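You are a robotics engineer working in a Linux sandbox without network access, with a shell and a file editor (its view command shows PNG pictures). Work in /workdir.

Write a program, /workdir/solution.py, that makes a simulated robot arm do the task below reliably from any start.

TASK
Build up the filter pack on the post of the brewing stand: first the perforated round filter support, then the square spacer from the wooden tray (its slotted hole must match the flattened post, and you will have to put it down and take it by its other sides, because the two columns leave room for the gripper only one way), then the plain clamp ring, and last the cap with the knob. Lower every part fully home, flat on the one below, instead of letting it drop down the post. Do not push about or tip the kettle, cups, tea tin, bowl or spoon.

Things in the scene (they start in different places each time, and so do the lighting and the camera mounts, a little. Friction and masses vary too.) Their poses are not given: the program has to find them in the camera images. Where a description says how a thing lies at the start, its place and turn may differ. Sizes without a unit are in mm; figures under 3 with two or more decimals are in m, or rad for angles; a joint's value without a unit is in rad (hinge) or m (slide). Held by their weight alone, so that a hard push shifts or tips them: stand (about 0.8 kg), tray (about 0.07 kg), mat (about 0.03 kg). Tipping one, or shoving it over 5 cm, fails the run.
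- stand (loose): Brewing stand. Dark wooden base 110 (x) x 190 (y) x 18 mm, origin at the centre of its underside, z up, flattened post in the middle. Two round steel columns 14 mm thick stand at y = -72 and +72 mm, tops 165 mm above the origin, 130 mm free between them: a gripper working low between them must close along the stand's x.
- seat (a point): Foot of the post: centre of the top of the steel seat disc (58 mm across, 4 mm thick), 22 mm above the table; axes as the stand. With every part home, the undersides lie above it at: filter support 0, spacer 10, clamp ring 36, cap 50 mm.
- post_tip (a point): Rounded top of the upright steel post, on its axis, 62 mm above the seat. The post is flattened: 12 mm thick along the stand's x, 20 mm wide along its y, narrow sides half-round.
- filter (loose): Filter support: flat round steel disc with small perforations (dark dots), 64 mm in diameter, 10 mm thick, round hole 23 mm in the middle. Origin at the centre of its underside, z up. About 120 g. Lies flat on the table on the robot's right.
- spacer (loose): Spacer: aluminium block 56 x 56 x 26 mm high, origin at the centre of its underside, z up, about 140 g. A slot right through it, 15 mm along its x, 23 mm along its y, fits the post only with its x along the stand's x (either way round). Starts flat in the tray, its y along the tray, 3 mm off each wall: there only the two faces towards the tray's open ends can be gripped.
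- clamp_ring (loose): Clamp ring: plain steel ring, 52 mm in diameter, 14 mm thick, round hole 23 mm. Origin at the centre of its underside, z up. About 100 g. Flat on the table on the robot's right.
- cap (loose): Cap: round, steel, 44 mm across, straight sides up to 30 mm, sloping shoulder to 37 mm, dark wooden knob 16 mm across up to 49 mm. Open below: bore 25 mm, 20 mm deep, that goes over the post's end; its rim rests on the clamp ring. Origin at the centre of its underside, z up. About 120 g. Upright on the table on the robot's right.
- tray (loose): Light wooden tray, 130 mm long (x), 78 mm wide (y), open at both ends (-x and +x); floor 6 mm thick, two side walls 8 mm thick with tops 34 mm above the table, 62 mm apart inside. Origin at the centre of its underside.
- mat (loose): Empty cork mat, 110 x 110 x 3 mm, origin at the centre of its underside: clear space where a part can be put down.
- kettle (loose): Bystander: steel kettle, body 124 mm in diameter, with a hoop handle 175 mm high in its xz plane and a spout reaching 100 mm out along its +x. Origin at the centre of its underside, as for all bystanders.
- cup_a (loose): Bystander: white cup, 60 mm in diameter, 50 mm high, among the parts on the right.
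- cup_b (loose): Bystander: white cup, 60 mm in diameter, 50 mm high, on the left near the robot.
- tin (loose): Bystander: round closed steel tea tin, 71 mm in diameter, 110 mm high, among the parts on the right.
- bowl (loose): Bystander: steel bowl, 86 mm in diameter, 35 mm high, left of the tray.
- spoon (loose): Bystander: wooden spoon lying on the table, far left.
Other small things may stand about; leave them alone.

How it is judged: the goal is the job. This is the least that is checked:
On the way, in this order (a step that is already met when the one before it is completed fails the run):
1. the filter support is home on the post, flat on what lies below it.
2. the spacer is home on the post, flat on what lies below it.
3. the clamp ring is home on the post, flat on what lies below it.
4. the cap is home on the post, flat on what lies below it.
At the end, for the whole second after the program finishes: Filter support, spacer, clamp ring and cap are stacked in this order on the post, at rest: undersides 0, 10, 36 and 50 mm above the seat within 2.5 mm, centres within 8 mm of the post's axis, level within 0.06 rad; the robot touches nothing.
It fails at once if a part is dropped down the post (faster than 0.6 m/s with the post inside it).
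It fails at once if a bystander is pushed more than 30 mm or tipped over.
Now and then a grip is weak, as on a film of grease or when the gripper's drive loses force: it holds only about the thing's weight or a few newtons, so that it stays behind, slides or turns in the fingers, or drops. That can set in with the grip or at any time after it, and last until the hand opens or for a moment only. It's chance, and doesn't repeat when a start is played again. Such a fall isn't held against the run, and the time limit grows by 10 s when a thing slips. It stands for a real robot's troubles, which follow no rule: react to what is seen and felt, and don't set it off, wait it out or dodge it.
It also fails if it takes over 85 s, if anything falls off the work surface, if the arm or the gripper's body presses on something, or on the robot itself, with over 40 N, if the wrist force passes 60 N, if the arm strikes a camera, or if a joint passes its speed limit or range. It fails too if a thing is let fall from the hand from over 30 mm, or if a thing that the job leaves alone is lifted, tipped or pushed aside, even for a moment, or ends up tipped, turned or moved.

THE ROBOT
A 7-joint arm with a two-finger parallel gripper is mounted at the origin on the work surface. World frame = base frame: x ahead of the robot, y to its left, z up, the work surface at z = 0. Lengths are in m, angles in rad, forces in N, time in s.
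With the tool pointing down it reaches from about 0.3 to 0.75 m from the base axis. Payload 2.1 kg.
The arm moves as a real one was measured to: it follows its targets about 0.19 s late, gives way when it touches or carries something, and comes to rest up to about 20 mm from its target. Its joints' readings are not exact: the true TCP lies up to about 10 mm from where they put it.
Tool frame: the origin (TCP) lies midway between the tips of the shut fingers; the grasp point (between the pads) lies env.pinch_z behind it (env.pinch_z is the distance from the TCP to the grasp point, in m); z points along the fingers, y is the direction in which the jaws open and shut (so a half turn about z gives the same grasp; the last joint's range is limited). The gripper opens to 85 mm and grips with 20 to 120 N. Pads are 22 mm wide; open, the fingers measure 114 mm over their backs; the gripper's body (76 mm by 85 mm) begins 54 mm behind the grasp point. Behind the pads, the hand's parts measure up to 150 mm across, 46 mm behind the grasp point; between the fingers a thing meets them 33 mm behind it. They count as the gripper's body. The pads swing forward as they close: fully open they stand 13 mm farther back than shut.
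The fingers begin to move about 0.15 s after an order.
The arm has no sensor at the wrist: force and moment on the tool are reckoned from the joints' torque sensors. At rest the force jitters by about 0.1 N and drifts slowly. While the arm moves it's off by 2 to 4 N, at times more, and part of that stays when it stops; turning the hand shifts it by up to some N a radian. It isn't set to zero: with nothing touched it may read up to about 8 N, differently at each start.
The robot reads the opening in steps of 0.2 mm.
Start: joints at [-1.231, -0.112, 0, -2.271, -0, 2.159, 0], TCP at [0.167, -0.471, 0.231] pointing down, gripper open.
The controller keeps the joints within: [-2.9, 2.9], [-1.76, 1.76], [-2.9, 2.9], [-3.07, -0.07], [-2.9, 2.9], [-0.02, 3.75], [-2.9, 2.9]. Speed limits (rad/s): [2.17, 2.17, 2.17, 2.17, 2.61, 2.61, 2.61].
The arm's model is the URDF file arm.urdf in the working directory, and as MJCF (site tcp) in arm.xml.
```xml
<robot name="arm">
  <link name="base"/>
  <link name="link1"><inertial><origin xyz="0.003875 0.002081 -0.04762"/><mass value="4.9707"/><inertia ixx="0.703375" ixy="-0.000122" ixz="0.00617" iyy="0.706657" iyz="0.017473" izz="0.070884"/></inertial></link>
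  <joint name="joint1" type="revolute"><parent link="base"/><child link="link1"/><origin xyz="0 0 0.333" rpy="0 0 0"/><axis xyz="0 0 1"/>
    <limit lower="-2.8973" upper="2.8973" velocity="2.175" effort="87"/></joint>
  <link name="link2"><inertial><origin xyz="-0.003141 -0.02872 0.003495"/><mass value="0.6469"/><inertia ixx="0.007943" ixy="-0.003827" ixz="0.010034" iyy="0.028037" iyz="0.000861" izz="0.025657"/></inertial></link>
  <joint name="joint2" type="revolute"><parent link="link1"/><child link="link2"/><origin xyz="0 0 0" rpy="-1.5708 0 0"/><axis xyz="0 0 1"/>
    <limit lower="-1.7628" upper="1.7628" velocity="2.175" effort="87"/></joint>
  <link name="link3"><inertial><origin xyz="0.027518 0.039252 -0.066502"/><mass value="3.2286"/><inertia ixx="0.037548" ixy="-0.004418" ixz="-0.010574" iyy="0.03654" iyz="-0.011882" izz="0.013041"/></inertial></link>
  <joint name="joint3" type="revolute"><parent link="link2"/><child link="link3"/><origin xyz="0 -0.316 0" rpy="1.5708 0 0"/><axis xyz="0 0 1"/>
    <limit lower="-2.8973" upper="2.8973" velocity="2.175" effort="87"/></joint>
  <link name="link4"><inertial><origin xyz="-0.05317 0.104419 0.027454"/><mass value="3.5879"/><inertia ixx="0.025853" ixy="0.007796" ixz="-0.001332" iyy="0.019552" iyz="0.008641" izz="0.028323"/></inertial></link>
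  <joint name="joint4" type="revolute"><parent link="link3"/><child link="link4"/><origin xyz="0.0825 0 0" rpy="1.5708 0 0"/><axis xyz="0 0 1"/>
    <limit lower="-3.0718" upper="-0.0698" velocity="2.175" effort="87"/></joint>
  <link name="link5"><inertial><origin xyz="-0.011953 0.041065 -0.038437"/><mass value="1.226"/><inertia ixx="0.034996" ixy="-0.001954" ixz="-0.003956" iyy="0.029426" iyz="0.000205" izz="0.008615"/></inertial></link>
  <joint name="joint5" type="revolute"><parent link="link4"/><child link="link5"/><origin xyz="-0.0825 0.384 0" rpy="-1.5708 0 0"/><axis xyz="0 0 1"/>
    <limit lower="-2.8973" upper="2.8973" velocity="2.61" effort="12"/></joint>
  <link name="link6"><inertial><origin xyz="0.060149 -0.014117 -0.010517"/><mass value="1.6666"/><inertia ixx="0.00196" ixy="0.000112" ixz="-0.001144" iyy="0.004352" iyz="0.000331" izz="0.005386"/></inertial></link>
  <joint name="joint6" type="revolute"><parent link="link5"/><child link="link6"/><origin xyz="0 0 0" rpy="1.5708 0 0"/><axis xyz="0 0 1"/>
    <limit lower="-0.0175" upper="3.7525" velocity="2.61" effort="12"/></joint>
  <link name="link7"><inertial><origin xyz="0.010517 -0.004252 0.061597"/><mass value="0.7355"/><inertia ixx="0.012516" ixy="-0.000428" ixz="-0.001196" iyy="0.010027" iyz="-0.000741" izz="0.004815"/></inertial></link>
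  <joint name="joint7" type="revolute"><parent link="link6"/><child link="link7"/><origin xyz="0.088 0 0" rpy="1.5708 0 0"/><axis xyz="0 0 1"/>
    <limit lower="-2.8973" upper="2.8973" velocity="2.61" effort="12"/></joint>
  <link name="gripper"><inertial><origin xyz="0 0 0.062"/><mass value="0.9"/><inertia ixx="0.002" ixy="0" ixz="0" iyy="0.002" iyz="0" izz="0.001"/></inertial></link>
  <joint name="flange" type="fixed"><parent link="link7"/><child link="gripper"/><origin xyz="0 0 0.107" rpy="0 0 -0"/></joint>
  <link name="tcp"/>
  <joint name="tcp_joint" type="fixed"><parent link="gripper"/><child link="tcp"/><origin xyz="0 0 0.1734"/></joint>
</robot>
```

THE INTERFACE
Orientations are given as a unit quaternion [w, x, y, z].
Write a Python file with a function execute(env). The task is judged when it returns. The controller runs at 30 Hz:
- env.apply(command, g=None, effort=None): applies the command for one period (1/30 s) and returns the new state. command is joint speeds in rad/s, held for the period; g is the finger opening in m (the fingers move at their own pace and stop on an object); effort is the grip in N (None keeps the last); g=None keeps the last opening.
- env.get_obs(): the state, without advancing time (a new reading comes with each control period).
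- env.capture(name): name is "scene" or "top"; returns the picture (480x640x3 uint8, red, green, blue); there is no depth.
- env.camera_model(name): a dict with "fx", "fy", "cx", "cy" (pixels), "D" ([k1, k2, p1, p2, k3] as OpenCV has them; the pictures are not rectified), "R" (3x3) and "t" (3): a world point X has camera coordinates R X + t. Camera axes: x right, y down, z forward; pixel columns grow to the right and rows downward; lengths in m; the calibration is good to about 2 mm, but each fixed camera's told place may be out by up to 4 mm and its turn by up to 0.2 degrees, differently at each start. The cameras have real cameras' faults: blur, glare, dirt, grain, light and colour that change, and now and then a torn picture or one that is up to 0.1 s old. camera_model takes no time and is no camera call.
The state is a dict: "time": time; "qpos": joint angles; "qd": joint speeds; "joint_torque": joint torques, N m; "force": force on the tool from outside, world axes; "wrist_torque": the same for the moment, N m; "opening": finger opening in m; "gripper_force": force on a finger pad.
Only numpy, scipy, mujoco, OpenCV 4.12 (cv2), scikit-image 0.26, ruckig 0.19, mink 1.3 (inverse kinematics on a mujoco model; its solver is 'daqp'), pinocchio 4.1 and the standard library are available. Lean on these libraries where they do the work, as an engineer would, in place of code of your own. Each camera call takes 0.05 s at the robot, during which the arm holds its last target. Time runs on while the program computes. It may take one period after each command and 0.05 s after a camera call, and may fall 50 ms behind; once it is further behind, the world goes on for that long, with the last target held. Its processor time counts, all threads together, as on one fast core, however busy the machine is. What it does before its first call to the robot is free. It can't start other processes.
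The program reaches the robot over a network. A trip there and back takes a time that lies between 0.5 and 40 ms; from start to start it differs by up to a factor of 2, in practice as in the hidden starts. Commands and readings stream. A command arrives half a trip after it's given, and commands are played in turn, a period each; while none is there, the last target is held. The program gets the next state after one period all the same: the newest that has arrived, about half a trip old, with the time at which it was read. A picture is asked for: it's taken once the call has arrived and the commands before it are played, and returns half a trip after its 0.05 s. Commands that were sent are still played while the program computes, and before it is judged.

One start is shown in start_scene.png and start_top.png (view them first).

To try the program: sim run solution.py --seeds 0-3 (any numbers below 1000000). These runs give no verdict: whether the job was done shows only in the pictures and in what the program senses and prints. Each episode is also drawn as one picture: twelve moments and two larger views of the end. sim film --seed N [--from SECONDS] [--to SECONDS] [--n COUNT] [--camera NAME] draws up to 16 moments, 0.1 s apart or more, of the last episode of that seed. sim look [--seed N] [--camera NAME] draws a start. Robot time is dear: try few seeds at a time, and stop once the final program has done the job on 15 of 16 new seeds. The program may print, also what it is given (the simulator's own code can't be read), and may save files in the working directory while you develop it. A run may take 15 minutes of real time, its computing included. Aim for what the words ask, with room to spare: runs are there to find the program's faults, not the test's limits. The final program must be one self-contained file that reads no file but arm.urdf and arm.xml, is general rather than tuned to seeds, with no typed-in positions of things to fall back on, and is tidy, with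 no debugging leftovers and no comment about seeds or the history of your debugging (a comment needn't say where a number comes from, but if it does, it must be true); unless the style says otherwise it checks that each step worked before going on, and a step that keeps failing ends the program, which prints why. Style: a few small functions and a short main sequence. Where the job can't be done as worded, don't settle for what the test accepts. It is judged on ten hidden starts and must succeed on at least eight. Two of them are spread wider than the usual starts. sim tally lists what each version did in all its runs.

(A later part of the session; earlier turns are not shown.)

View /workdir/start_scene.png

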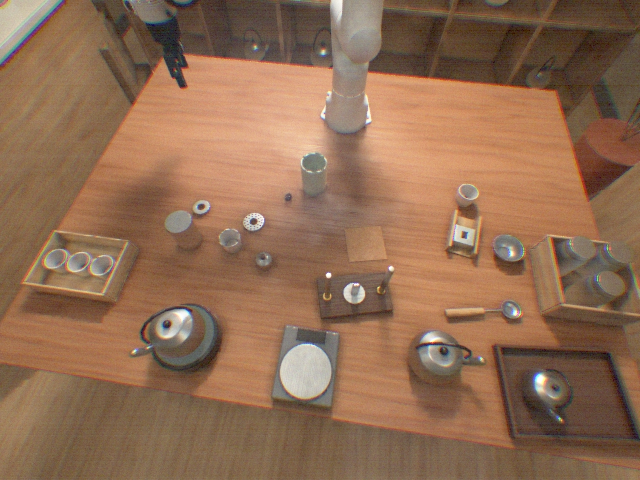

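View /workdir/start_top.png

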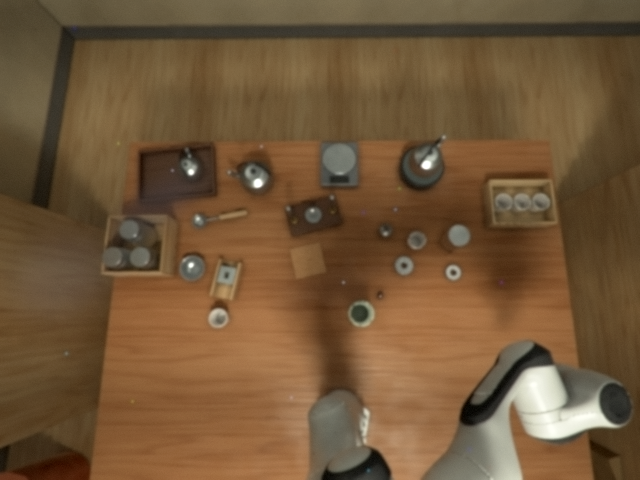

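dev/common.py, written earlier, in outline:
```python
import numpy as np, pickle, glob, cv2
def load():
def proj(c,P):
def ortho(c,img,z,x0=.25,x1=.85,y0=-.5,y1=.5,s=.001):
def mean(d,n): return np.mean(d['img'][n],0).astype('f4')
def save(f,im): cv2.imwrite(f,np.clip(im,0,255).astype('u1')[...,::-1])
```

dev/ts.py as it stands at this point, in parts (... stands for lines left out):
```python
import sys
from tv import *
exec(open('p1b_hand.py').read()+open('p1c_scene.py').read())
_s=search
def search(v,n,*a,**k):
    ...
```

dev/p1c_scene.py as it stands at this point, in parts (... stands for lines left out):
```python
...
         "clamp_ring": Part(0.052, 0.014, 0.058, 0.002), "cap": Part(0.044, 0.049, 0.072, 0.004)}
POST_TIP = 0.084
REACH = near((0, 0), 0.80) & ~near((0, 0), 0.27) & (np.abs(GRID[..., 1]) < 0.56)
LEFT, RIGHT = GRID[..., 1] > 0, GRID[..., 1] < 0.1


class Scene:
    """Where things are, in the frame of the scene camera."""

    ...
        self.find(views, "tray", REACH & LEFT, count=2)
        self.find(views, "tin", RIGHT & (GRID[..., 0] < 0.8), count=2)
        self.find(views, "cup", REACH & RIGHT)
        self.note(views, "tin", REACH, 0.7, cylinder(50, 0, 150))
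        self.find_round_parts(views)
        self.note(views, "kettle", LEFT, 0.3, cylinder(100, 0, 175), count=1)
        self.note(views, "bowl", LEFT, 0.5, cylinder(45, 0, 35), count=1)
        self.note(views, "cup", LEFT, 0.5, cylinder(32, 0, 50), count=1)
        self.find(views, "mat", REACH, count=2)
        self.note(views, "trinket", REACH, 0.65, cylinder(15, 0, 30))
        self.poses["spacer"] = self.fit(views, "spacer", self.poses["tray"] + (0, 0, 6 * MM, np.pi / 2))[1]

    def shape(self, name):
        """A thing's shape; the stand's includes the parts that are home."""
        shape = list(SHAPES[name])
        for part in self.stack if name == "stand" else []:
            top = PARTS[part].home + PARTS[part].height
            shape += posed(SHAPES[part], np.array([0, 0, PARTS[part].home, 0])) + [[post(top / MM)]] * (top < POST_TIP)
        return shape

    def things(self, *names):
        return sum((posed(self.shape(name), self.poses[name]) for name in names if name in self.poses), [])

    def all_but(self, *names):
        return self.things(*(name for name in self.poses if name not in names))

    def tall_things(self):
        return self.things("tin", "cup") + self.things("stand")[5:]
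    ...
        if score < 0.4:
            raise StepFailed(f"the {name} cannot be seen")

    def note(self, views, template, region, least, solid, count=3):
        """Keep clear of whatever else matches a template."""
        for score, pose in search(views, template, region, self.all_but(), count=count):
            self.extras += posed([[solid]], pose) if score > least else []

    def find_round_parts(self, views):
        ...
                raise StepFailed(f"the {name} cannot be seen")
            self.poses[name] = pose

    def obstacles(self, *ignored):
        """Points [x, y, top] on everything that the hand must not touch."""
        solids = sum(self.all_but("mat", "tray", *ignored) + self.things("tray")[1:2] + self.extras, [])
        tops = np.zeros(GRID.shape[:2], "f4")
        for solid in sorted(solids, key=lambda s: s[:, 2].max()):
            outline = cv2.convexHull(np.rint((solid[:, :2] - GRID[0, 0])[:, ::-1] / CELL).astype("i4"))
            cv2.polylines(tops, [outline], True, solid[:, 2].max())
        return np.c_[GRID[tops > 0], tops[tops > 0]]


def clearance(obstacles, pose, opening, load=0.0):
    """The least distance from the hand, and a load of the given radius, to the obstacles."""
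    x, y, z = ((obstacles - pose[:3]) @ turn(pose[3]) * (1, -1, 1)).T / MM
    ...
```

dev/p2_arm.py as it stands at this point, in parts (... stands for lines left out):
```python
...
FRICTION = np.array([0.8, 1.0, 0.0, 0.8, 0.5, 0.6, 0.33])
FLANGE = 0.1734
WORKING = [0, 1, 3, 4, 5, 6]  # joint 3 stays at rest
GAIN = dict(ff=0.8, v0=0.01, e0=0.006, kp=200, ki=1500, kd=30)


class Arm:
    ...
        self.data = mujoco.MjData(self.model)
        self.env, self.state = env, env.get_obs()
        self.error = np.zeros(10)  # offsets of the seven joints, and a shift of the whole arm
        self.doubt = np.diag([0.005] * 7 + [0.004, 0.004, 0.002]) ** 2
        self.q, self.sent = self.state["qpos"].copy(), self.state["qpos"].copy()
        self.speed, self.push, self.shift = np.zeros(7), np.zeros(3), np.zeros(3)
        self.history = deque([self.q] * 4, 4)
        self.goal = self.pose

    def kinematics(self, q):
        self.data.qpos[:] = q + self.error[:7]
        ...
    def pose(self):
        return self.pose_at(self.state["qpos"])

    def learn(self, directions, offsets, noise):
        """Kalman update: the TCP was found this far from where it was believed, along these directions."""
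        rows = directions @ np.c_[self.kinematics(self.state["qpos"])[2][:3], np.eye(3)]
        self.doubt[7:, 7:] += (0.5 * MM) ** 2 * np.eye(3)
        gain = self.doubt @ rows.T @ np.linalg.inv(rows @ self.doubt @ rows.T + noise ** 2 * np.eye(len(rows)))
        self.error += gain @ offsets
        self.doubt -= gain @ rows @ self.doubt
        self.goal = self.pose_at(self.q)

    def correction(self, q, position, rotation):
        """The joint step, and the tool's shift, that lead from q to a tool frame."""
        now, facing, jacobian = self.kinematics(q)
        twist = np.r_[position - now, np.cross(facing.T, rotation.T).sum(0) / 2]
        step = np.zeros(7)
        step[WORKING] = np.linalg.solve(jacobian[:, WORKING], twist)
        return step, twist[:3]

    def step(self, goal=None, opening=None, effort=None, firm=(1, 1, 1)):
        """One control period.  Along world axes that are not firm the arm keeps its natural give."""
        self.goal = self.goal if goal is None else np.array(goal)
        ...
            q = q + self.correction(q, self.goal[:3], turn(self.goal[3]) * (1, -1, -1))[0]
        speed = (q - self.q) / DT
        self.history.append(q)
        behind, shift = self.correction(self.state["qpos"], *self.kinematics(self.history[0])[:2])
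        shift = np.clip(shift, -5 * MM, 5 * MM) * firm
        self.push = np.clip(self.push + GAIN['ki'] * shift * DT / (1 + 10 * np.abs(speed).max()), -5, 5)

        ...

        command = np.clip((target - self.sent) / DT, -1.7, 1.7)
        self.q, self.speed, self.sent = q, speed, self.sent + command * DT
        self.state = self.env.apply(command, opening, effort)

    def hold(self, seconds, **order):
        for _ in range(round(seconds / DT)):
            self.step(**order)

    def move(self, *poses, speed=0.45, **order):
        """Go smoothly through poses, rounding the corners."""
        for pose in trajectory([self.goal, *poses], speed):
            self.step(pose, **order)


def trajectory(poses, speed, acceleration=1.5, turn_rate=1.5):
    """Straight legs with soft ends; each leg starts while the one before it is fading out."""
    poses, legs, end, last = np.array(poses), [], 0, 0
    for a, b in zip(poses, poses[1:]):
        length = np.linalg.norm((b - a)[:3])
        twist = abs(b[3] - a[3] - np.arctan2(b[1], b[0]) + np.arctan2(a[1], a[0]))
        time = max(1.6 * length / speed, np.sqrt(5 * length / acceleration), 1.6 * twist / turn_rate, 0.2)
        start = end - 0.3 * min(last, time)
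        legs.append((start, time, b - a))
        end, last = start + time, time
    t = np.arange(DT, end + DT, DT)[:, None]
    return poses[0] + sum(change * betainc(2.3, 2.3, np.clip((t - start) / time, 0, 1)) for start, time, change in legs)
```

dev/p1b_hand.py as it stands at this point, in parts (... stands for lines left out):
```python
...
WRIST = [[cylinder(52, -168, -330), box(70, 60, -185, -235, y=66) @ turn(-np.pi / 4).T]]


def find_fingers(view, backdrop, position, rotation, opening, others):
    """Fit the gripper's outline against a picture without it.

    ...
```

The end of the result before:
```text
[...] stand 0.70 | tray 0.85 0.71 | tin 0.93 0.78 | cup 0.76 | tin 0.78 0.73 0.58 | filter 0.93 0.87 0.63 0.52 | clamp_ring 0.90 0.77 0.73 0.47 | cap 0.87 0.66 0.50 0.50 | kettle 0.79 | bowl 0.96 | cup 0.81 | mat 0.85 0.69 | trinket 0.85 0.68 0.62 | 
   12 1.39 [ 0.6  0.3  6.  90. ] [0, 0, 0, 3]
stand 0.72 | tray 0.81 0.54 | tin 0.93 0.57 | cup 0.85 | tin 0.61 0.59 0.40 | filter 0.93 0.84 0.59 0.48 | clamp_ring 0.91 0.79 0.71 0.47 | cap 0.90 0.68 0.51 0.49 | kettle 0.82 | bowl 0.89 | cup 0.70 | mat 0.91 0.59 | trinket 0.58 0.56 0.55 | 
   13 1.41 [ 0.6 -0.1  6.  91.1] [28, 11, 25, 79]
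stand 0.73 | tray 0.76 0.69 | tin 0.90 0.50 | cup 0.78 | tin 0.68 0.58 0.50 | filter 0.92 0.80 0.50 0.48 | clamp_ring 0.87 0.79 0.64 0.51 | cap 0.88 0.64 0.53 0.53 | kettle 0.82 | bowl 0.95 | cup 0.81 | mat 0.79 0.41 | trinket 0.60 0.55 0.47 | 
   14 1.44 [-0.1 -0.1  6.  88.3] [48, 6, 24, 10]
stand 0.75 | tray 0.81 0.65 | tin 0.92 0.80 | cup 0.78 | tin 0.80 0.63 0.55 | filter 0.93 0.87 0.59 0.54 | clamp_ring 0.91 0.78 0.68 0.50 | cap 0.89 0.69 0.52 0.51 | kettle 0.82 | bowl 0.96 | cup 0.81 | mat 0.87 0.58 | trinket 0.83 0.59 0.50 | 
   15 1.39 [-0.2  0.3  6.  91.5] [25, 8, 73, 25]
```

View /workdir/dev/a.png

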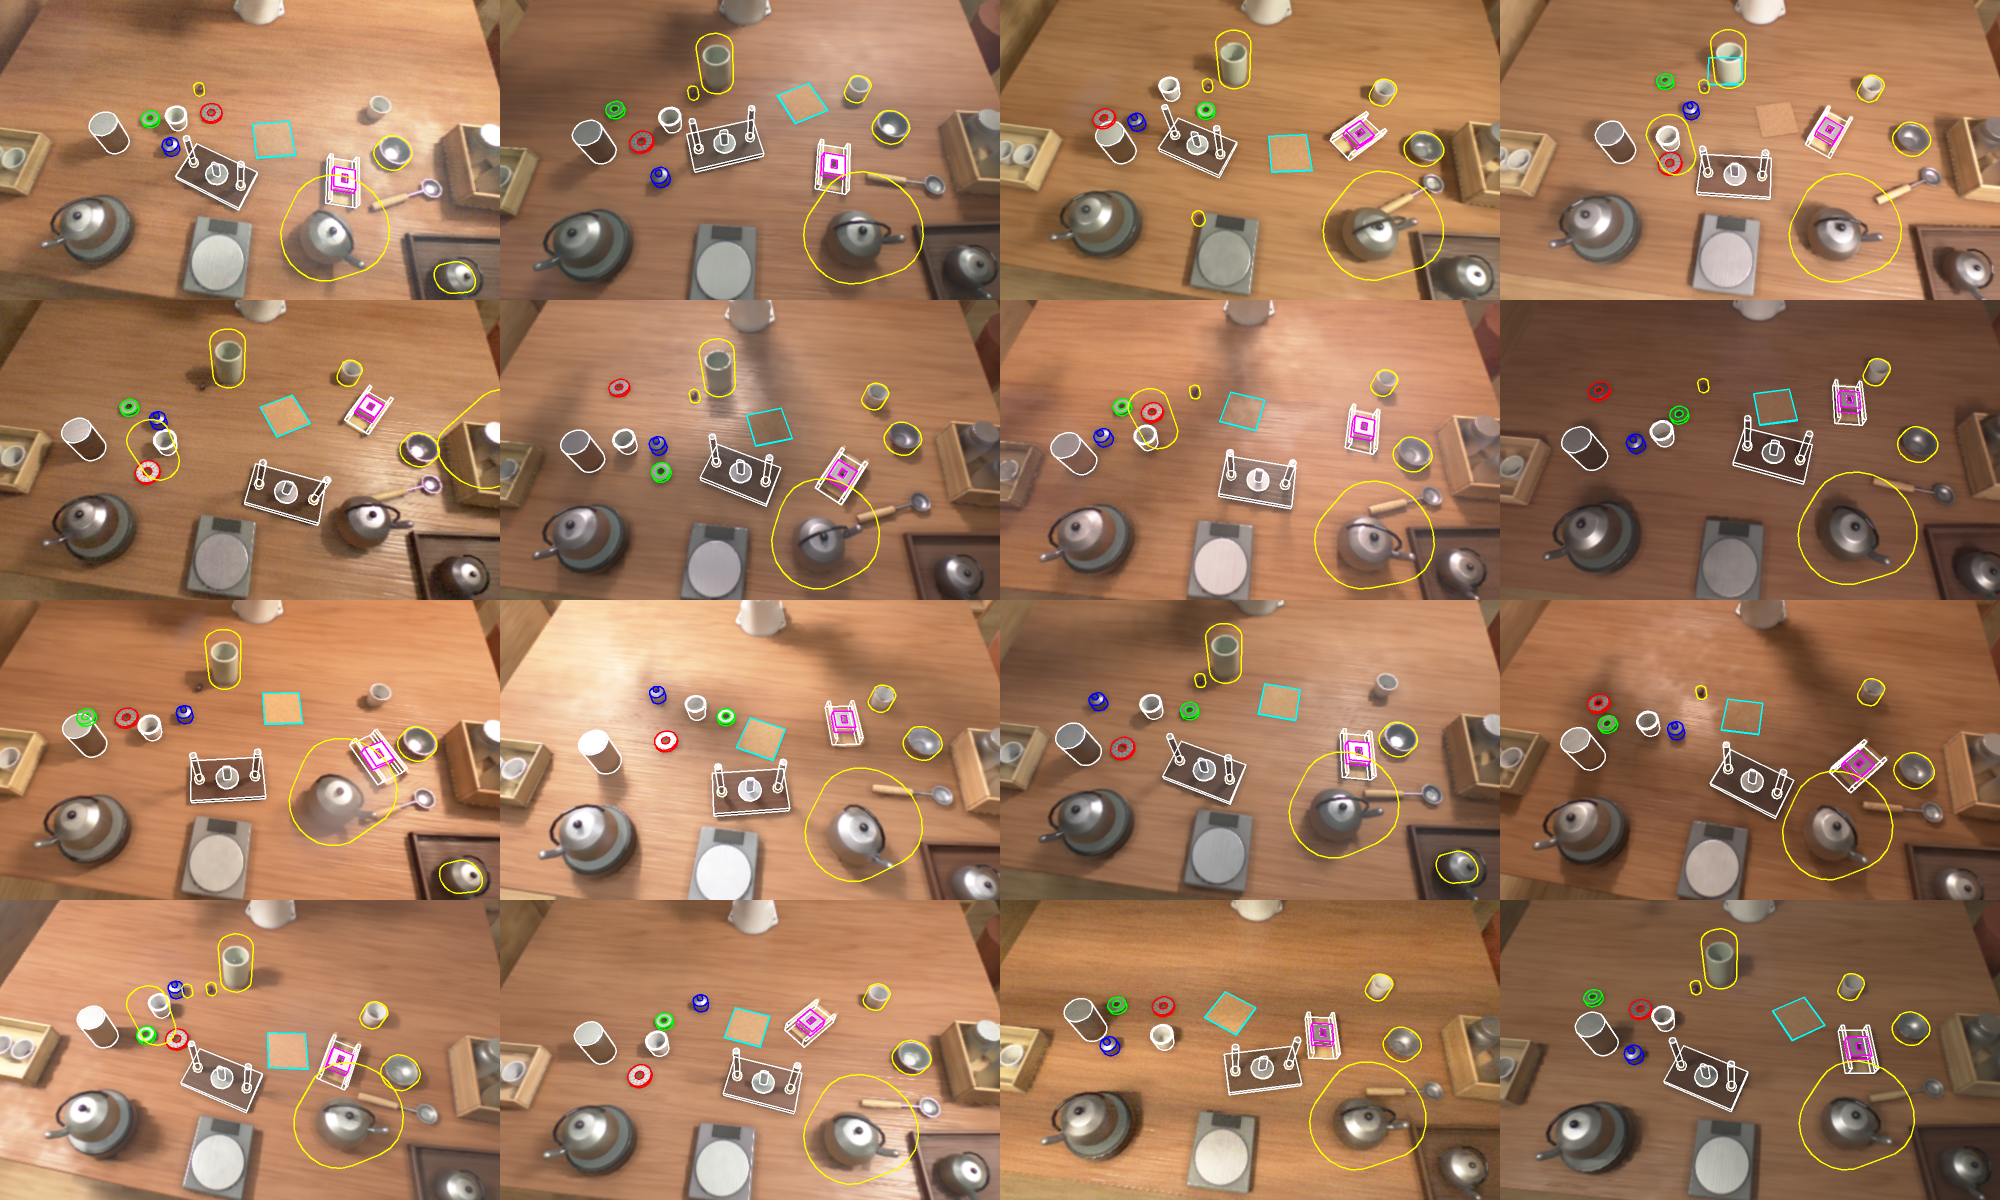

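```bash
cd /workdir/dev; python - <<'E'
s=open('p1c_scene.py').read()
a=s.index('        self.note(views, "tin"'); b=s.index('        self.poses["spacer"]')
s=s[:a]+'''        self.find_round_parts(views)
        self.note(views, "kettle", LEFT, 0.5, [cylinder(66, 0, 120), cylinder(55, 120, 178)])
        self.note(views, "bowl", GRID[..., 1] > 0, 0.7, [cylinder(44, 0, 35)])
        self.note(views, "cup", REACH & LEFT, 0.5, [cylinder(31, 0, 50)])
        self.note(views, "tin", REACH & self.clear_by(0.035), 0.68, [cylinder(43, 0, 125)], count=2)
        self.find(views, "mat", REACH & self.clear_by(0.05), count=3)
        self.note(views, "trinket", REACH & self.clear_by(0.022), 0.62, [cylinder(14, 0, 30)], count=4)
'''+s[b:]
s=s.replace("LEFT, RIGHT = GRID[..., 1] > 0, GRID[..., 1] < 0.1","LEFT, RIGHT = np.abs(GRID[..., 1] - 0.28) < 0.28, np.abs(GRID[..., 1] + 0.23) < 0.33")
s=s.replace("least, solid, count=3","least, solids, count=1").replace("posed([[solid]], pose) if","posed([solids], pose) if")
s=s.replace("if name not in names))\n","if name not in names)) + self.extras\n").replace('self.things("tray")[1:2] + self.extras','self.things("tray")[1:2]')
s=s.replace('''    def obstacles(''','''    def clear_by(self, distance):
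        """The cells of GRID that are at least this far from everything found so far."""
        free = np.ones(GRID.shape[:2], "u1")
        for solid in sum(self.all_but("mat"), []):
            cv2.fillConvexPoly(free, footprint(solid), 0)
        return cv2.distanceTransform(free, cv2.DIST_L2, 5) * CELL > distance

    def obstacles(''')
s=s.replace('''            outline = cv2.convexHull(np.rint((solid[:, :2] - GRID[0, 0])[:, ::-1] / CELL).astype("i4"))
''','').replace("[outline], True","[footprint(solid)], True")
s=s.replace('''def clearance(''','''def footprint(solid):
    return cv2.convexHull(np.rint((solid[:, :2] - GRID[0, 0])[:, ::-1] / CELL).astype("i4"))


def clearance(''')
a=s.index("    gaps = [")
s=s[:a]+'''    gaps = []
    for bottom, centre, a, b, rounding in tiers[0 if load else 1:]:
        dx, dy = np.abs(x - centre) - a, np.abs(y - centre) - b
        aside = np.hypot(dx.clip(0), dy.clip(0)) + np.maximum(dx, dy).clip(max=0) - rounding
        gaps.append(np.maximum(aside, bottom - z).min())
    return min(gaps) * MM


'''
s=s.replace('''    def clear_by(''','''    def follow(self, view, name, others):
        """Update a thing's pose if it is in plain view and has moved."""
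        shape, pose = self.shape(name), self.poses[name]
        if visible_share(view, posed(shape, pose), others) > 0.7:
            quality, seen = refine(view, shape, pose, others, name in YAW_PERIOD)
            if quality > 0.6 and np.linalg.norm((seen - pose) * (1, 1, 0, 0.03)) > 1.5 * MM:
                self.poses[name] = seen

    def levels(self):
        """The heights at which a part can lie, each with its region of GRID."""
        heights = np.zeros(GRID.shape[:2], "f4")
        for name in "mat", "tray", "stand":
            floor = self.things(name)[0][0]
            cv2.fillConvexPoly(heights, footprint(floor), floor[:, 2].max())
        return [(float(level), heights == level) for level in np.unique(heights)]

    def find_again(self, name):
        """Look for a lost part with the arm out of the way; it may have dropped home."""
        views = [View(self.env, "scene"), View(self.env, "top", self.top_shift)]
        self.backdrop, self.vacated = views[0], []
        self.poses.pop(name, None)
        self.follow(views[0], "stand", self.all_but("stand"))
        stand = self.poses["stand"]
        known = self.all_but("stand", "tray", "mat") + self.things("stand")[2:]
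        matches = [match for level, region in self.levels() for match in
                   search(views, name, region & near((0, 0), 0.85) & ~near(stand, 0.02), known, level)]
        score, pose = max(matches, key=lambda match: match[0])
        if score < 0.65:
            pose = self.on_post(views, name)
        turns = (0, np.pi / 2) if name == "spacer" else (0,)
        self.poses[name] = max((self.fit(views, name, pose + (0, 0, 0, t)) for t in turns), key=lambda f: f[0])[1]

    def on_post(self, views, name):
        """The pose of a part on the post: the height at which it best explains the pictures."""
        stand, part = self.poses["stand"], PARTS[name]
        around = posed([[cylinder(42, 22, 110)]], stand)

        def mismatch(shape):
            total = 0
            for view in views:
                corner, size, crop = view.window(around)
                used = ~view.uncovered(around)[crop]
                seen = cv2.transform(np.sqrt(view.ratio[crop]), COLOUR_AXES)[used]
                total += np.log(misfit(np.c_[view.paint(posed(shape, stand), corner, size)[used], np.ones(len(seen))], seen).var())
            return total

        options = {z: mismatch(self.shape("stand") + threaded(name, z)) for z in np.arange(part.home, POST_TIP + 0.005, 0.006)}
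        height = min(options, key=options.get)
        if options[height] > mismatch(self.shape("stand")) - 0.15 * len(views):
            raise StepFailed(f"the {name} is not to be seen, neither lying flat nor on the post")
        return stand + (0, 0, height, 0)

    def clear_by(''')
a=s.index("        shape = list(SHAPES[name])"); b=s.index("    def things")
s=s[:a]+'''        return sum((threaded(part, PARTS[part].home) for part in self.stack if name == "stand"), SHAPES[name])

'''+s[b:]
s=s.replace('''class Scene''','''def threaded(name, height):
    """The shape of a part at this height on the post, with what shows of the post above it."""
    top = height + PARTS[name].height
    return placed(SHAPES[name], height * UP, np.eye(3)) + ([[post(top / MM)]] if top < POST_TIP else [])


class Scene''')
open('p1c_scene.py','w').write(s)

s=open('p2_arm.py').read()
s=s.replace("GAIN = dict(ff=0.8, v0=0.01, e0=0.006, kp=200, ki=1500, kd=30)\n","GAIN_P, GAIN_I, GAIN_D = 200, 1800, 22  # N/m, N/(m s), N s/m on the TCP's tracking error\n")
for k,v in dict(ff='0.85',v0='0.01',e0='0.005',kp='GAIN_P',ki='GAIN_I',kd='GAIN_D').items(): s=s.replace("GAIN['%s']"%k,v)
s=s.replace("* 4, 4)","* 5, 5)").replace("[0.005] * 7 + [0.004, 0.004, 0.002]","[0.006] * 4 + [0.01, 0.01, 0.04, 0.004, 0.004, 0.002]")
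a=s.index("    def learn"); b=s.index("    def correction")
s=s[:a]+'''    def learn(self, directions, offsets, noise):
        """Kalman update: the tool was found this far from where it was believed.  False if that is implausible."""
        rows = directions @ np.c_[self.kinematics(self.state["qpos"])[2], np.eye(6, 3)]
        self.doubt[7:, 7:] += (0.4 * MM) ** 2 * np.eye(3)
        trust = np.linalg.inv(rows @ self.doubt @ rows.T + noise ** 2 * np.eye(len(rows)))
        if offsets @ trust @ offsets > 20:
            return False
        gain = self.doubt @ rows.T @ trust
        self.error += gain @ offsets
        self.doubt -= gain @ rows @ self.doubt
        self.goal = self.pose_at(self.q)
        return True

'''+s[b:]
s=s.replace("position, rotation):\n        \"\"\"The joint","position, rotation, firm=1):\n        \"\"\"The joint").replace("np.r_[position - now,","np.r_[(position - now) * firm,")
s=s.replace("self.history[0])[:2])","self.history[0])[:2], firm)").replace("5 * MM) * firm","5 * MM)")
s=s.replace("def step(self, goal=None, opening=None, effort=None, firm=(1, 1, 1)):","def step(self, goal=None, firm=1):")
s=s.replace("self.state = self.env.apply(command, opening, effort)","""self.state = self.env.apply(command, self.opening, GRIP_FORCE)
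        if self.holding and self.state["opening"] < self.holding - 8 * MM:
            raise StepFailed("the part slipped out of the fingers")""")
s=s.replace("        self.goal = self.pose\n","        self.goal, self.opening = self.pose, 0.085\n        self.holding = 0.0  # width of the part in the fingers\n")
s=s.replace("FLANGE = ","GRIP_FORCE = 70\nFLANGE = ")
s=s.replace("acceleration=1.5, turn_rate=1.5","acceleration=1.1, turn_rate=1.6").replace("turn_rate, 0.2)","turn_rate, 0.3)").replace("betainc(2.3, 2.3","betainc(2.6, 2.6").replace("1.6 * length","1.75 * length").replace("1.6 * twist","1.75 * twist").replace("speed=0.45","speed=0.5")
s=s.replace('''    def move(''','''    def settle(self, tolerance, patience=1.0):
        """Wait until the TCP rests at its goal."""
        calm = 0
        for _ in range(round(patience / DT)):
            self.step()
            calm = calm + 1 if np.all(np.abs(self.pose - self.goal)[:3] < tolerance) else 0
            if calm == 3:
                break

    def lower(self, floor, speed=0.03, firm=(1, 1, 0)):
        """Go down until something bears the tool (True), or else to the height of the floor (False)."""
        heights = deque(maxlen=5)
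        while self.pose[2] > floor:
            heights.append(self.pose[2])
            lag = self.pose[2] - self.goal[2]
            if lag > PRESS and len(heights) == 5 and heights[0] - heights[-1] < 0.5 * MM:
                return True
            self.step(self.goal - (0, 0, speed * DT * (lag < PRESS + 0.005), 0), firm)
        return False

    def move(''')
s=s.replace("GRIP_FORCE = 70\n","GRIP_FORCE = 70\nPRESS = 0.009  # how far the goal runs into a contact before it counts as one\n")
open('p2_arm.py','w').write(s)
E
cat > p3_task.py <<'E'
# ---------------------------------------------------------------------------------------- task

ABOVE_ALL = 0.205
ATTEMPTS = 5


def at_height(pose, z):
    return np.r_[pose[:2], z, pose[3]]


def wrist_angle(pose):
    return np.arctan2(pose[1], pose[0]) - pose[3]


def facing(arm, position, yaw):
    """The pose with this yaw, or a half turn from it, that is easiest on the last joint."""
    poses = [np.r_[position, yaw + k * np.pi] for k in range(-4, 5)]
    return min((p for p in poses if abs(wrist_angle(p)) < 2.5),
               key=lambda p: abs(wrist_angle(p) - wrist_angle(arm.goal)))


def travel(arm, obstacles, *targets):
    """Go up, across by way of the targets and down to the last, no higher than is needed to stay clear."""
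    load = 0.72 * arm.holding
    opening = arm.holding or arm.opening
    for height in (*np.arange(max(targets[-1][2], 0.075), ABOVE_ALL - 0.02, 0.035), ABOVE_ALL):
        route = [at_height(pose, height) for pose in (arm.goal, *targets)]
        samples = np.vstack([np.linspace(a, b, 14) for a, b in zip(route, route[1:])])
        if arm.holding and all(clearance(obstacles, pose, opening, load) > 0.016 for pose in samples):
            break
    arm.move(*route, targets[-1])


def look(arm, scene, name):
    """Hovering over a part: correct the arm's readings by the fingers' image, and see what has moved."""
    for _ in range(3):
        arm.settle(2 * MM, 0.5)
        view = View(arm.env, "scene")
        arm.state = arm.env.get_obs()
        position, rotation, _ = arm.kinematics(arm.state["qpos"])
        quality, directions, offsets = find_fingers(view, scene.backdrop, position, rotation, arm.state["opening"],
                                                    scene.tall_things() + scene.vacated)
        if quality > 0.7 and arm.learn(directions, offsets, 0.8 * MM):
            break
        arm.move(arm.goal + (0, 0, 0.04, 0))
    else:
        raise StepFailed("the fingers cannot be seen")
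    hand = placed(hand_shape(arm.state["opening"]) + WRIST, *arm.kinematics(arm.state["qpos"])[:2])
    scene.follow(view, "stand", hand + scene.all_but("stand"))
    scene.follow(view, name, hand + scene.tall_things())


def open_for(name):
    return min(PARTS[name].width + 0.018, 0.085)


def choose_grip(arm, scene, name):
    """The roomiest tool pose at a part, and whether the part can go on the post when so held."""
    pose, opening, obstacles = scene.poses[name], open_for(name), scene.obstacles(name)
    position = pose[:3] - setback(opening) * UP
    if name == "spacer":
        fitting, other = (facing(arm, position, pose[3] + yaw) for yaw in (np.pi / 2, 0))
        fits = clearance(obstacles, fitting, opening) >= min(0.005, clearance(obstacles, other, opening))
        return (fitting if fits else other), fits

    def merit(grip):
        turning = abs(wrist_angle(grip) - wrist_angle(arm.goal)) + abs(wrap(grip[3] - scene.poses["stand"][3] - np.pi / 2, np.pi))
        return min(clearance(obstacles, grip, opening), 0.025) - 0.001 * turning

    return max((facing(arm, position, yaw) for yaw in np.arange(0, np.pi, np.pi / 24)), key=merit), True


def pick(arm, scene, name, grip):
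    """Grip a part; returns how far its underside lies above the TCP."""
    part, obstacles = PARTS[name], scene.obstacles(name)
    arm.opening = open_for(name)
    if clearance(obstacles, grip, arm.opening) < 0:
        raise StepFailed(f"there is no room for the fingers beside the {name}")
    hover = grip + (0, 0, 0.09, 0)
    while clearance(obstacles, hover, arm.opening) < 0.02:
        hover[2] += 0.01
    if np.linalg.norm((hover - arm.goal)[:2]) < 0.01:
        arm.move(at_height(arm.goal, hover[2]), hover)
    else:
        travel(arm, obstacles, hover)
    look(arm, scene, name)

    pose, tips = scene.poses[name], setback(arm.state["opening"])
    touch = np.r_[pose[:2], pose[2] - tips, grip[3]]
    margin = 0.004 + 2.5 * np.sqrt(arm.height_doubt())
    arm.move(touch + (0, 0, part.height + 0.03, 0), touch + (0, 0, margin, 0), speed=0.2)
    if not arm.lower(touch[2] - 0.03) or not arm.learn(np.eye(1, 6, 2), (touch - arm.pose)[2:3], 0.5 * MM):
        raise StepFailed(f"the fingers did not land beside the {name}")
    arm.move(at_height(touch, pose[2] + part.grip - setback(part.width)))
    arm.settle(0.7 * MM)
    arm.opening = 0.0
    arm.hold(0.55)
    if abs(arm.state["opening"] - part.width) > 3 * MM:
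        raise StepFailed(f"the fingers closed to {arm.state['opening'] / MM:.0f} mm on the {name}")
    arm.holding = part.width
    scene.vacated += scene.things(name)
    del scene.poses[name]
    return pose[2] - arm.pose[2]


def release(arm, name):
    """Stop pressing and open the fingers."""
    arm.holding = 0.0
    arm.move(arm.pose - (0, 0, 2 * MM, 0), firm=0)
    arm.opening = open_for(name)
    arm.hold(0.4, firm=0)


def put_on_mat(arm, scene, name, underside):
    """Put the held part down so that the hand has room to take it by its other sides."""
    obstacles, opening, mat = scene.obstacles(), open_for(name), scene.poses["mat"]
    position = np.r_[mat[:2], 3 * MM - underside]

    def merit(pose):
        room = min(clearance(obstacles, pose + (0, 0, 0, yaw), opening) for yaw in (0, np.pi / 2))
        return min(room, 0.02) - 0.002 * (abs(pose[3] - arm.goal[3]) + 1.1 * abs(wrap(pose[3] - scene.poses["stand"][3], np.pi)))

    spot = max((facing(arm, position, yaw) for yaw in np.arange(0, np.pi, np.pi / 12)), key=merit)
    travel(arm, obstacles, spot + (0, 0, 0.02, 0))
    if not arm.lower(spot[2] - 0.015, 0.04):
        raise StepFailed(f"the {name} did not meet the mat")
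    landed = arm.pose
    release(arm, name)
    if abs(landed[2] - spot[2]) > 4 * MM:
        raise StepFailed(f"the {name} had shifted in the fingers")
    scene.poses[name] = at_height(landed, 3 * MM)
    scene.vacated += scene.things(name)


def feel_for_hole(arm, centre, entered):
    """Slide the part over the post's tip in a widening spiral until it sinks to the given height."""
    for t in np.arange(0, 5, DT):
        radius, angle = (2 + 1.8 * t) * MM, 7 * t
        arm.step(np.r_[centre[:2] + radius * np.array([np.cos(angle), np.sin(angle)]), arm.pose[2] - 0.006, centre[3]], (1, 1, 0))
        if arm.pose[2] < entered:
            arm.move(at_height(arm.pose, arm.goal[2]), firm=0)
            return True
    return False


def thread(arm, scene, name, underside):
    """Carry the held part to the post and lower it home; False if it is still in the hand."""
    stand, part = scene.poses["stand"], PARTS[name]
    tip = facing(arm, np.r_[stand[:2], POST_TIP - underside], stand[3] + np.pi / 2)
    over = tip + (0, 0, 0.028, 0)
    gateway = over - np.r_[0.1 * turn(wrap(stand[3], np.pi))[:, 0], 0]
    travel(arm, scene.obstacles(), gateway, over)
    arm.move(tip + (0, 0, 0.006, 0))
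    arm.settle(np.array([0.7, 0.7, 3]) * MM)

    home = part.home - underside
    if not arm.lower(tip[2] - 0.008, 0.025) or feel_for_hole(arm, tip, tip[2] - 0.007):
        if not arm.lower(home + 0.012, 0.06, firm=(0.4, 0.4, 0)):
            arm.lower(home - 0.005, 0.025, firm=(0.4, 0.4, 0))
        if abs(arm.pose[2] - home) < 3 * MM:
            release(arm, name)
            return True
    arm.move(at_height(arm.goal, over[2]), speed=0.08, firm=(0.4, 0.4, 1))
    return False


def recover(arm, scene, name, park):
    """Get the arm out of the cameras' way and find the part; True if it lies home on the post."""
    arm.holding, arm.opening = 0.0, open_for(name)
    arm.move(at_height(arm.goal, ABOVE_ALL), park)
    arm.hold(0.2)
    scene.find_again(name)
    offset = scene.poses[name] - scene.poses["stand"]
    return np.linalg.norm(offset[:2]) < 0.008 and abs(offset[2] - PARTS[name].home) < 0.004


def fit_part(arm, scene, name, park):
    for _ in range(ATTEMPTS):
        try:
            grip, fits = choose_grip(arm, scene, name)
            underside = pick(arm, scene, name, grip)
            if fits and thread(arm, scene, name, underside):
                return
            put_on_mat(arm, scene, name, underside)
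        except StepFailed as trouble:
            print(f"{name}: {trouble}; looking again")
            if recover(arm, scene, name, park):
                del scene.poses[name]
                return
    raise StepFailed(f"the {name} is not home after {ATTEMPTS} grips")


def execute(env):
    arm = Arm(env)
    park = arm.goal
    try:
        scene = Scene(env)
        for name in PARTS:
            fit_part(arm, scene, name, park)
            scene.stack.append(name)
            print(f"{name} is home at {arm.state['time']:.1f} s")
    except StepFailed as trouble:
        print(f"Stopping: {trouble}")
    arm.move(at_height(arm.goal, ABOVE_ALL))
    arm.hold(0.2)
E
cat > rec.py <<'E'


import pickle as _pk, time as _tm, traceback as _tb
np.set_printoptions(precision=1,suppress=True,linewidth=170)
_ex=execute
def execute(env):
    L=dict(log=[],views=[],ev=[],cams={n:env.camera_model(n) for n in('scene','top')}); G=globals(); A=[]
    def ev(*a): L['ev'].append('%.1f '%env.get_obs()['time']+' '.join(map(str,a)))
    def hook(o,n,f):
        g=o[n] if isinstance(o,dict) else getattr(o,n)
        def w(*a,**k): r=g(*a,**k); f(r,*a); return r
        o.__setitem__(n,w) if isinstance(o,dict) else setattr(o,n,w)
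    hook(Arm,'__init__',lambda r,a,*x:A.append(a))
    hook(Arm,'step',lambda r,a,*x:L['log'].append((a.goal,a.pose,a.state,a.sent,a.push)))
    hook(View,'__init__',lambda r,v,*x:L['views'].append((env.get_obs(),v.name,v.rgb,A[0].error.copy())))
    hook(Scene,'__init__',lambda r,s,*x:L.update(poses=dict(s.poses)))
    hook(Arm,'learn',lambda r,a,d,o,n:ev('learn',r,o*1e3))
    hook(Arm,'lower',lambda r,a,f,*x:ev('lower',r,a.pose*1e3,'floor %.1f'%(f*1e3),'dev',(a.pose-a.goal)*1e3))
    hook(G,'find_fingers',lambda r,*x:ev('fingers %.2f'%r[0]))
    hook(G,'refine',lambda r,v,s,p,*x:L['log'] and ev('refine',len(s),'%.2f'%r[0],(r[1]-p)*1e3))
    hook(G,'search',lambda r,v,n,*x:L['log'] and ev('search',n,'%.2f'%r[0][0],r[0][1]*1e3))
    for n in('pick','thread','put_on_mat','feel_for_hole','recover'): hook(G,n,lambda r,a,*x,n=n:ev('==',n,r,'open %.1f'%(a.state['opening']*1e3)))
    try: _ex(env)
    except BaseException: print(_tb.format_exc()[-900:]); raise
    finally:
        k='%07d'%(abs(L['cams']['top']['t'][0])*1e8); print('log',k,'spirals',sum('feel' in e for e in L['ev'])); _pk.dump(L,open('data/r%s.pkl'%k,'wb'))
E
cat > build.sh <<'E'
cd /workdir/dev; cat p0_head.py p1_vision.py p1b_hand.py p1c_scene.py p2_arm.py p3_task.py > ../solution.py; cat ../solution.py rec.py > traced.py
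E
cat > show.py <<'E'
import sys; from common import *
L=pickle.load(open(glob.glob('/workdir/data/r%s*.pkl'%sys.argv[1])[0],'rb')); log=L['log']
a,b=map(float,sys.argv[2:4]) if len(sys.argv)>2 else (0,999)
print('\n'.join(e for e in L['ev'] if a<=float(e.split()[0])<=b))
g=np.array([l[0] for l in log]);p=np.array([l[1] for l in log]);t=np.array([l[2]['time'] for l in log])[3:]; k=(t>a)&(t<b); G=lambda n:np.array([l[2][n] for l in log])[3:][k]
e=((p[3:]-g[:-3])*1e3)[k]
plot('/workdir/dev/a.png',t[k],[('z',p[3:,2][k]),('e',np.clip(e[:,:3],-8,8)),('push',np.array([l[4] for l in log])[3:][k]),('F',G('force')),('open',G('opening')),('gf',G('gripper_force'))],H=180)
E
python ts.py 0 | sed 's/.*kettle/kettle/'; sh build.sh; cd ..; time sim run dev/traced.py --seeds 13
```

View /workdir/dev/a.png

```text
kettle 0.73 | bowl 0.86 | cup 0.67 | tin 0.44 0.36 | mat 0.79 0.47 0.43 | trinket 0.77 0.56 0.52 0.51 | 
   0 1.55 [-0.1  1.2  6.  89.7] [28, 5, 17, 16]
kettle 0.82 | bowl 0.91 | cup 0.74 | tin 0.80 0.30 | mat 0.91 0.48 0.47 | trinket 0.66 0.56 0.48 0.46 | 
   1 1.39 [ 0.3  0.3  6.  90.5] [29, 6, 51, 40]
kettle 0.83 | bowl 0.87 | cup 0.70 | tin 0.75 0.74 | mat 0.75 0.48 0.42 | trinket 0.73 0.68 0.62 0.56 | 
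   2 1.33 [-0.8  0.6  6.  88.1] [45, 9, 30, 21]
kettle 0.81 | bowl 0.94 | cup 0.75 | tin 0.75 0.62 | mat 0.53 0.37 0.31 | trinket 0.72 0.58 0.55 0.49 | 
   3 1.37 [ 1.2 -1.2  6.  88.2] [10, 5, 74, 45]
kettle 0.71 | bowl 0.84 | cup 0.70 | tin 0.79 0.69 | mat 0.78 0.38 0.36 | trinket 0.65 0.62 0.57 0.51 | 
   4 1.4 [-0.4  0.   6.  89.8] [22, 7, 47, 18]
kettle 0.81 | bowl 0.95 | cup 0.77 | tin 0.82 0.40 | mat 0.83 0.52 0.41 | trinket 0.88 0.58 0.50 0.48 | 
   5 1.39 [ 0.2 -0.4  6.  90.2] [143, 8, 27, 17]
kettle 0.79 | bowl 0.93 | cup 0.71 | tin 0.61 0.42 | mat 0.76 0.39 0.38 | trinket 0.84 0.55 0.44 0.41 | 
   6 1.46 [ 0.1 -0.2  6.  90.4] [26, 9, 28, 11]
kettle 0.80 | bowl 0.96 | cup 0.80 | tin 0.41 0.36 | mat 0.91 0.53 0.46 | trinket 0.82 0.54 0.51 0.51 | 
   7 1.5 [ 0.3  0.6  6.  89.5] [138, 9, 14, 16]
kettle 0.77 | bowl 0.90 | cup 0.65 | tin 0.77 0.46 | mat 0.93 0.54 0.44 | trinket 0.58 0.52 0.50 0.50 | 
   8 1.54 [-1.  -0.8  6.  87.8] [21, 6, 22, 36]
kettle 0.83 | bowl 0.95 | cup 0.87 | tin 0.43 0.41 | mat 0.90 0.47 0.46 | trinket 0.48 0.47 0.46 0.46 | 
   9 1.6 [ 0.  -0.6  6.  89. ] [62, 4, 21, 71]
kettle 0.79 | bowl 0.93 | cup 0.68 | tin 0.80 0.41 | mat 0.93 0.44 0.44 | trinket 0.72 0.53 0.47 0.46 | 
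   10 1.6 [-0.6  0.3  6.  89.9] [21, 10, 31, 73]
kettle 0.81 | bowl 0.95 | cup 0.85 | tin 0.67 0.56 | mat 0.71 0.52 0.44 | trinket 0.79 0.44 0.42 0.41 | 
   11 1.53 [ 0.1 -0.3  6.  90. ] [40, 9, 29, 16]
kettle 0.79 | bowl 0.96 | cup 0.81 | tin 0.78 0.43 | mat 0.85 0.46 0.43 | trinket 0.85 0.62 0.53 0.52 | 
   12 1.57 [ 0.6  0.3  6.  90. ] [24, 5, 19, 16]
kettle 0.82 | bowl 0.89 | cup 0.70 | tin 0.54 0.36 | mat 0.91 0.47 0.43 | trinket 0.58 0.49 0.47 0.47 | 
   13 1.47 [ 0.6 -0.1  6.  91.1] [28, 10, 21, 60]
kettle 0.82 | bowl 0.95 | cup 0.81 | tin 0.41 0.36 | mat 0.79 0.62 0.46 | trinket 0.54 0.53 0.51 0.47 | 
   14 1.59 [-0.1 -0.1  6.  88.3] [47, 5, 24, 10]
kettle 0.82 | bowl 0.96 | cup 0.81 | tin 0.80 0.46 | mat 0.87 0.62 0.44 | trinket 0.82 0.59 0.50 0.46 | 
   15 1.57 [-0.2  0.3  6.  91.5] [23, 7, 65, 25]
seed 13: stopped at 4.67 s: the program stopped with an error, or used up its computing time (4.67 s, 1.42 s of it while the program computed)
  peaks (forces smoothed over 0.04 s; joint_speed as a share of its limit): {'wrist_N': 2.62, 'joint_speed': 0.48}
  printed:
    Traceback (most recent call last):
      File "/workdir/dev/traced.py", line 833, in execute
        try: _ex(env)
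             ~~~^^^^^
      File "/workdir/dev/traced.py", line 804, in execute
        fit_part(arm, scene, name, park)
        ~~~~~~~~^^^^^^^^^^^^^^^^^^^^^^^^
      File "/workdir/dev/traced.py", line 786, in fit_part
        underside = pick(arm, scene, name, grip)
      File "/workdir/dev/traced.py", line 821, in w
        def w(*a,**k): r=g(*a,**k); f(r,*a); return r
                         ~^^^^^^^^
      File "/workdir/dev/traced.py", line 695, in pick
        margin = 0.004 + 2.5 * np.sqrt(arm.height_doubt())
                                       ^^^^^^^^^^^^^^^^
    AttributeError: 'Arm' object has no attribute 'height_doubt'
    Traceback (most recent call last):
      File "/workdir/dev/traced.py", line 833, in execute
        try: _ex(env)
             ~~~^^^^^
      File "/workdir/dev/traced.py", line 804, in execute
        fit_part(arm, scene, name, park)
        ~~~~~~~~^^^^^^^^^^^^^^^^^^^^^^^^
      File "/workdir/dev/traced.py", line 786, in fit_part
        underside = pick(arm, scene, name, grip)
      File "/workdir/dev/traced.py", line 821, in w
        def w(*a,**k): r=g(*a,**k); f(r,*a); return r
                         ~^^^^^^^^
      File "/workdir/dev/traced.py", line 695, in pick
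        margin = 0.004 + 2.5 * np.sqrt(arm.height_doubt())
                                       ^^^^^^^^^^^^^^^^
    AttributeError: 'Arm' object has no attribute 'height_doubt'
    
    log 1005209 spirals 0
seed 13 drawn, picture: /workdir/pics/film_19_13.png
1 run

real	0m11.897s
user	0m0.021s
sys	0m0.013s
```

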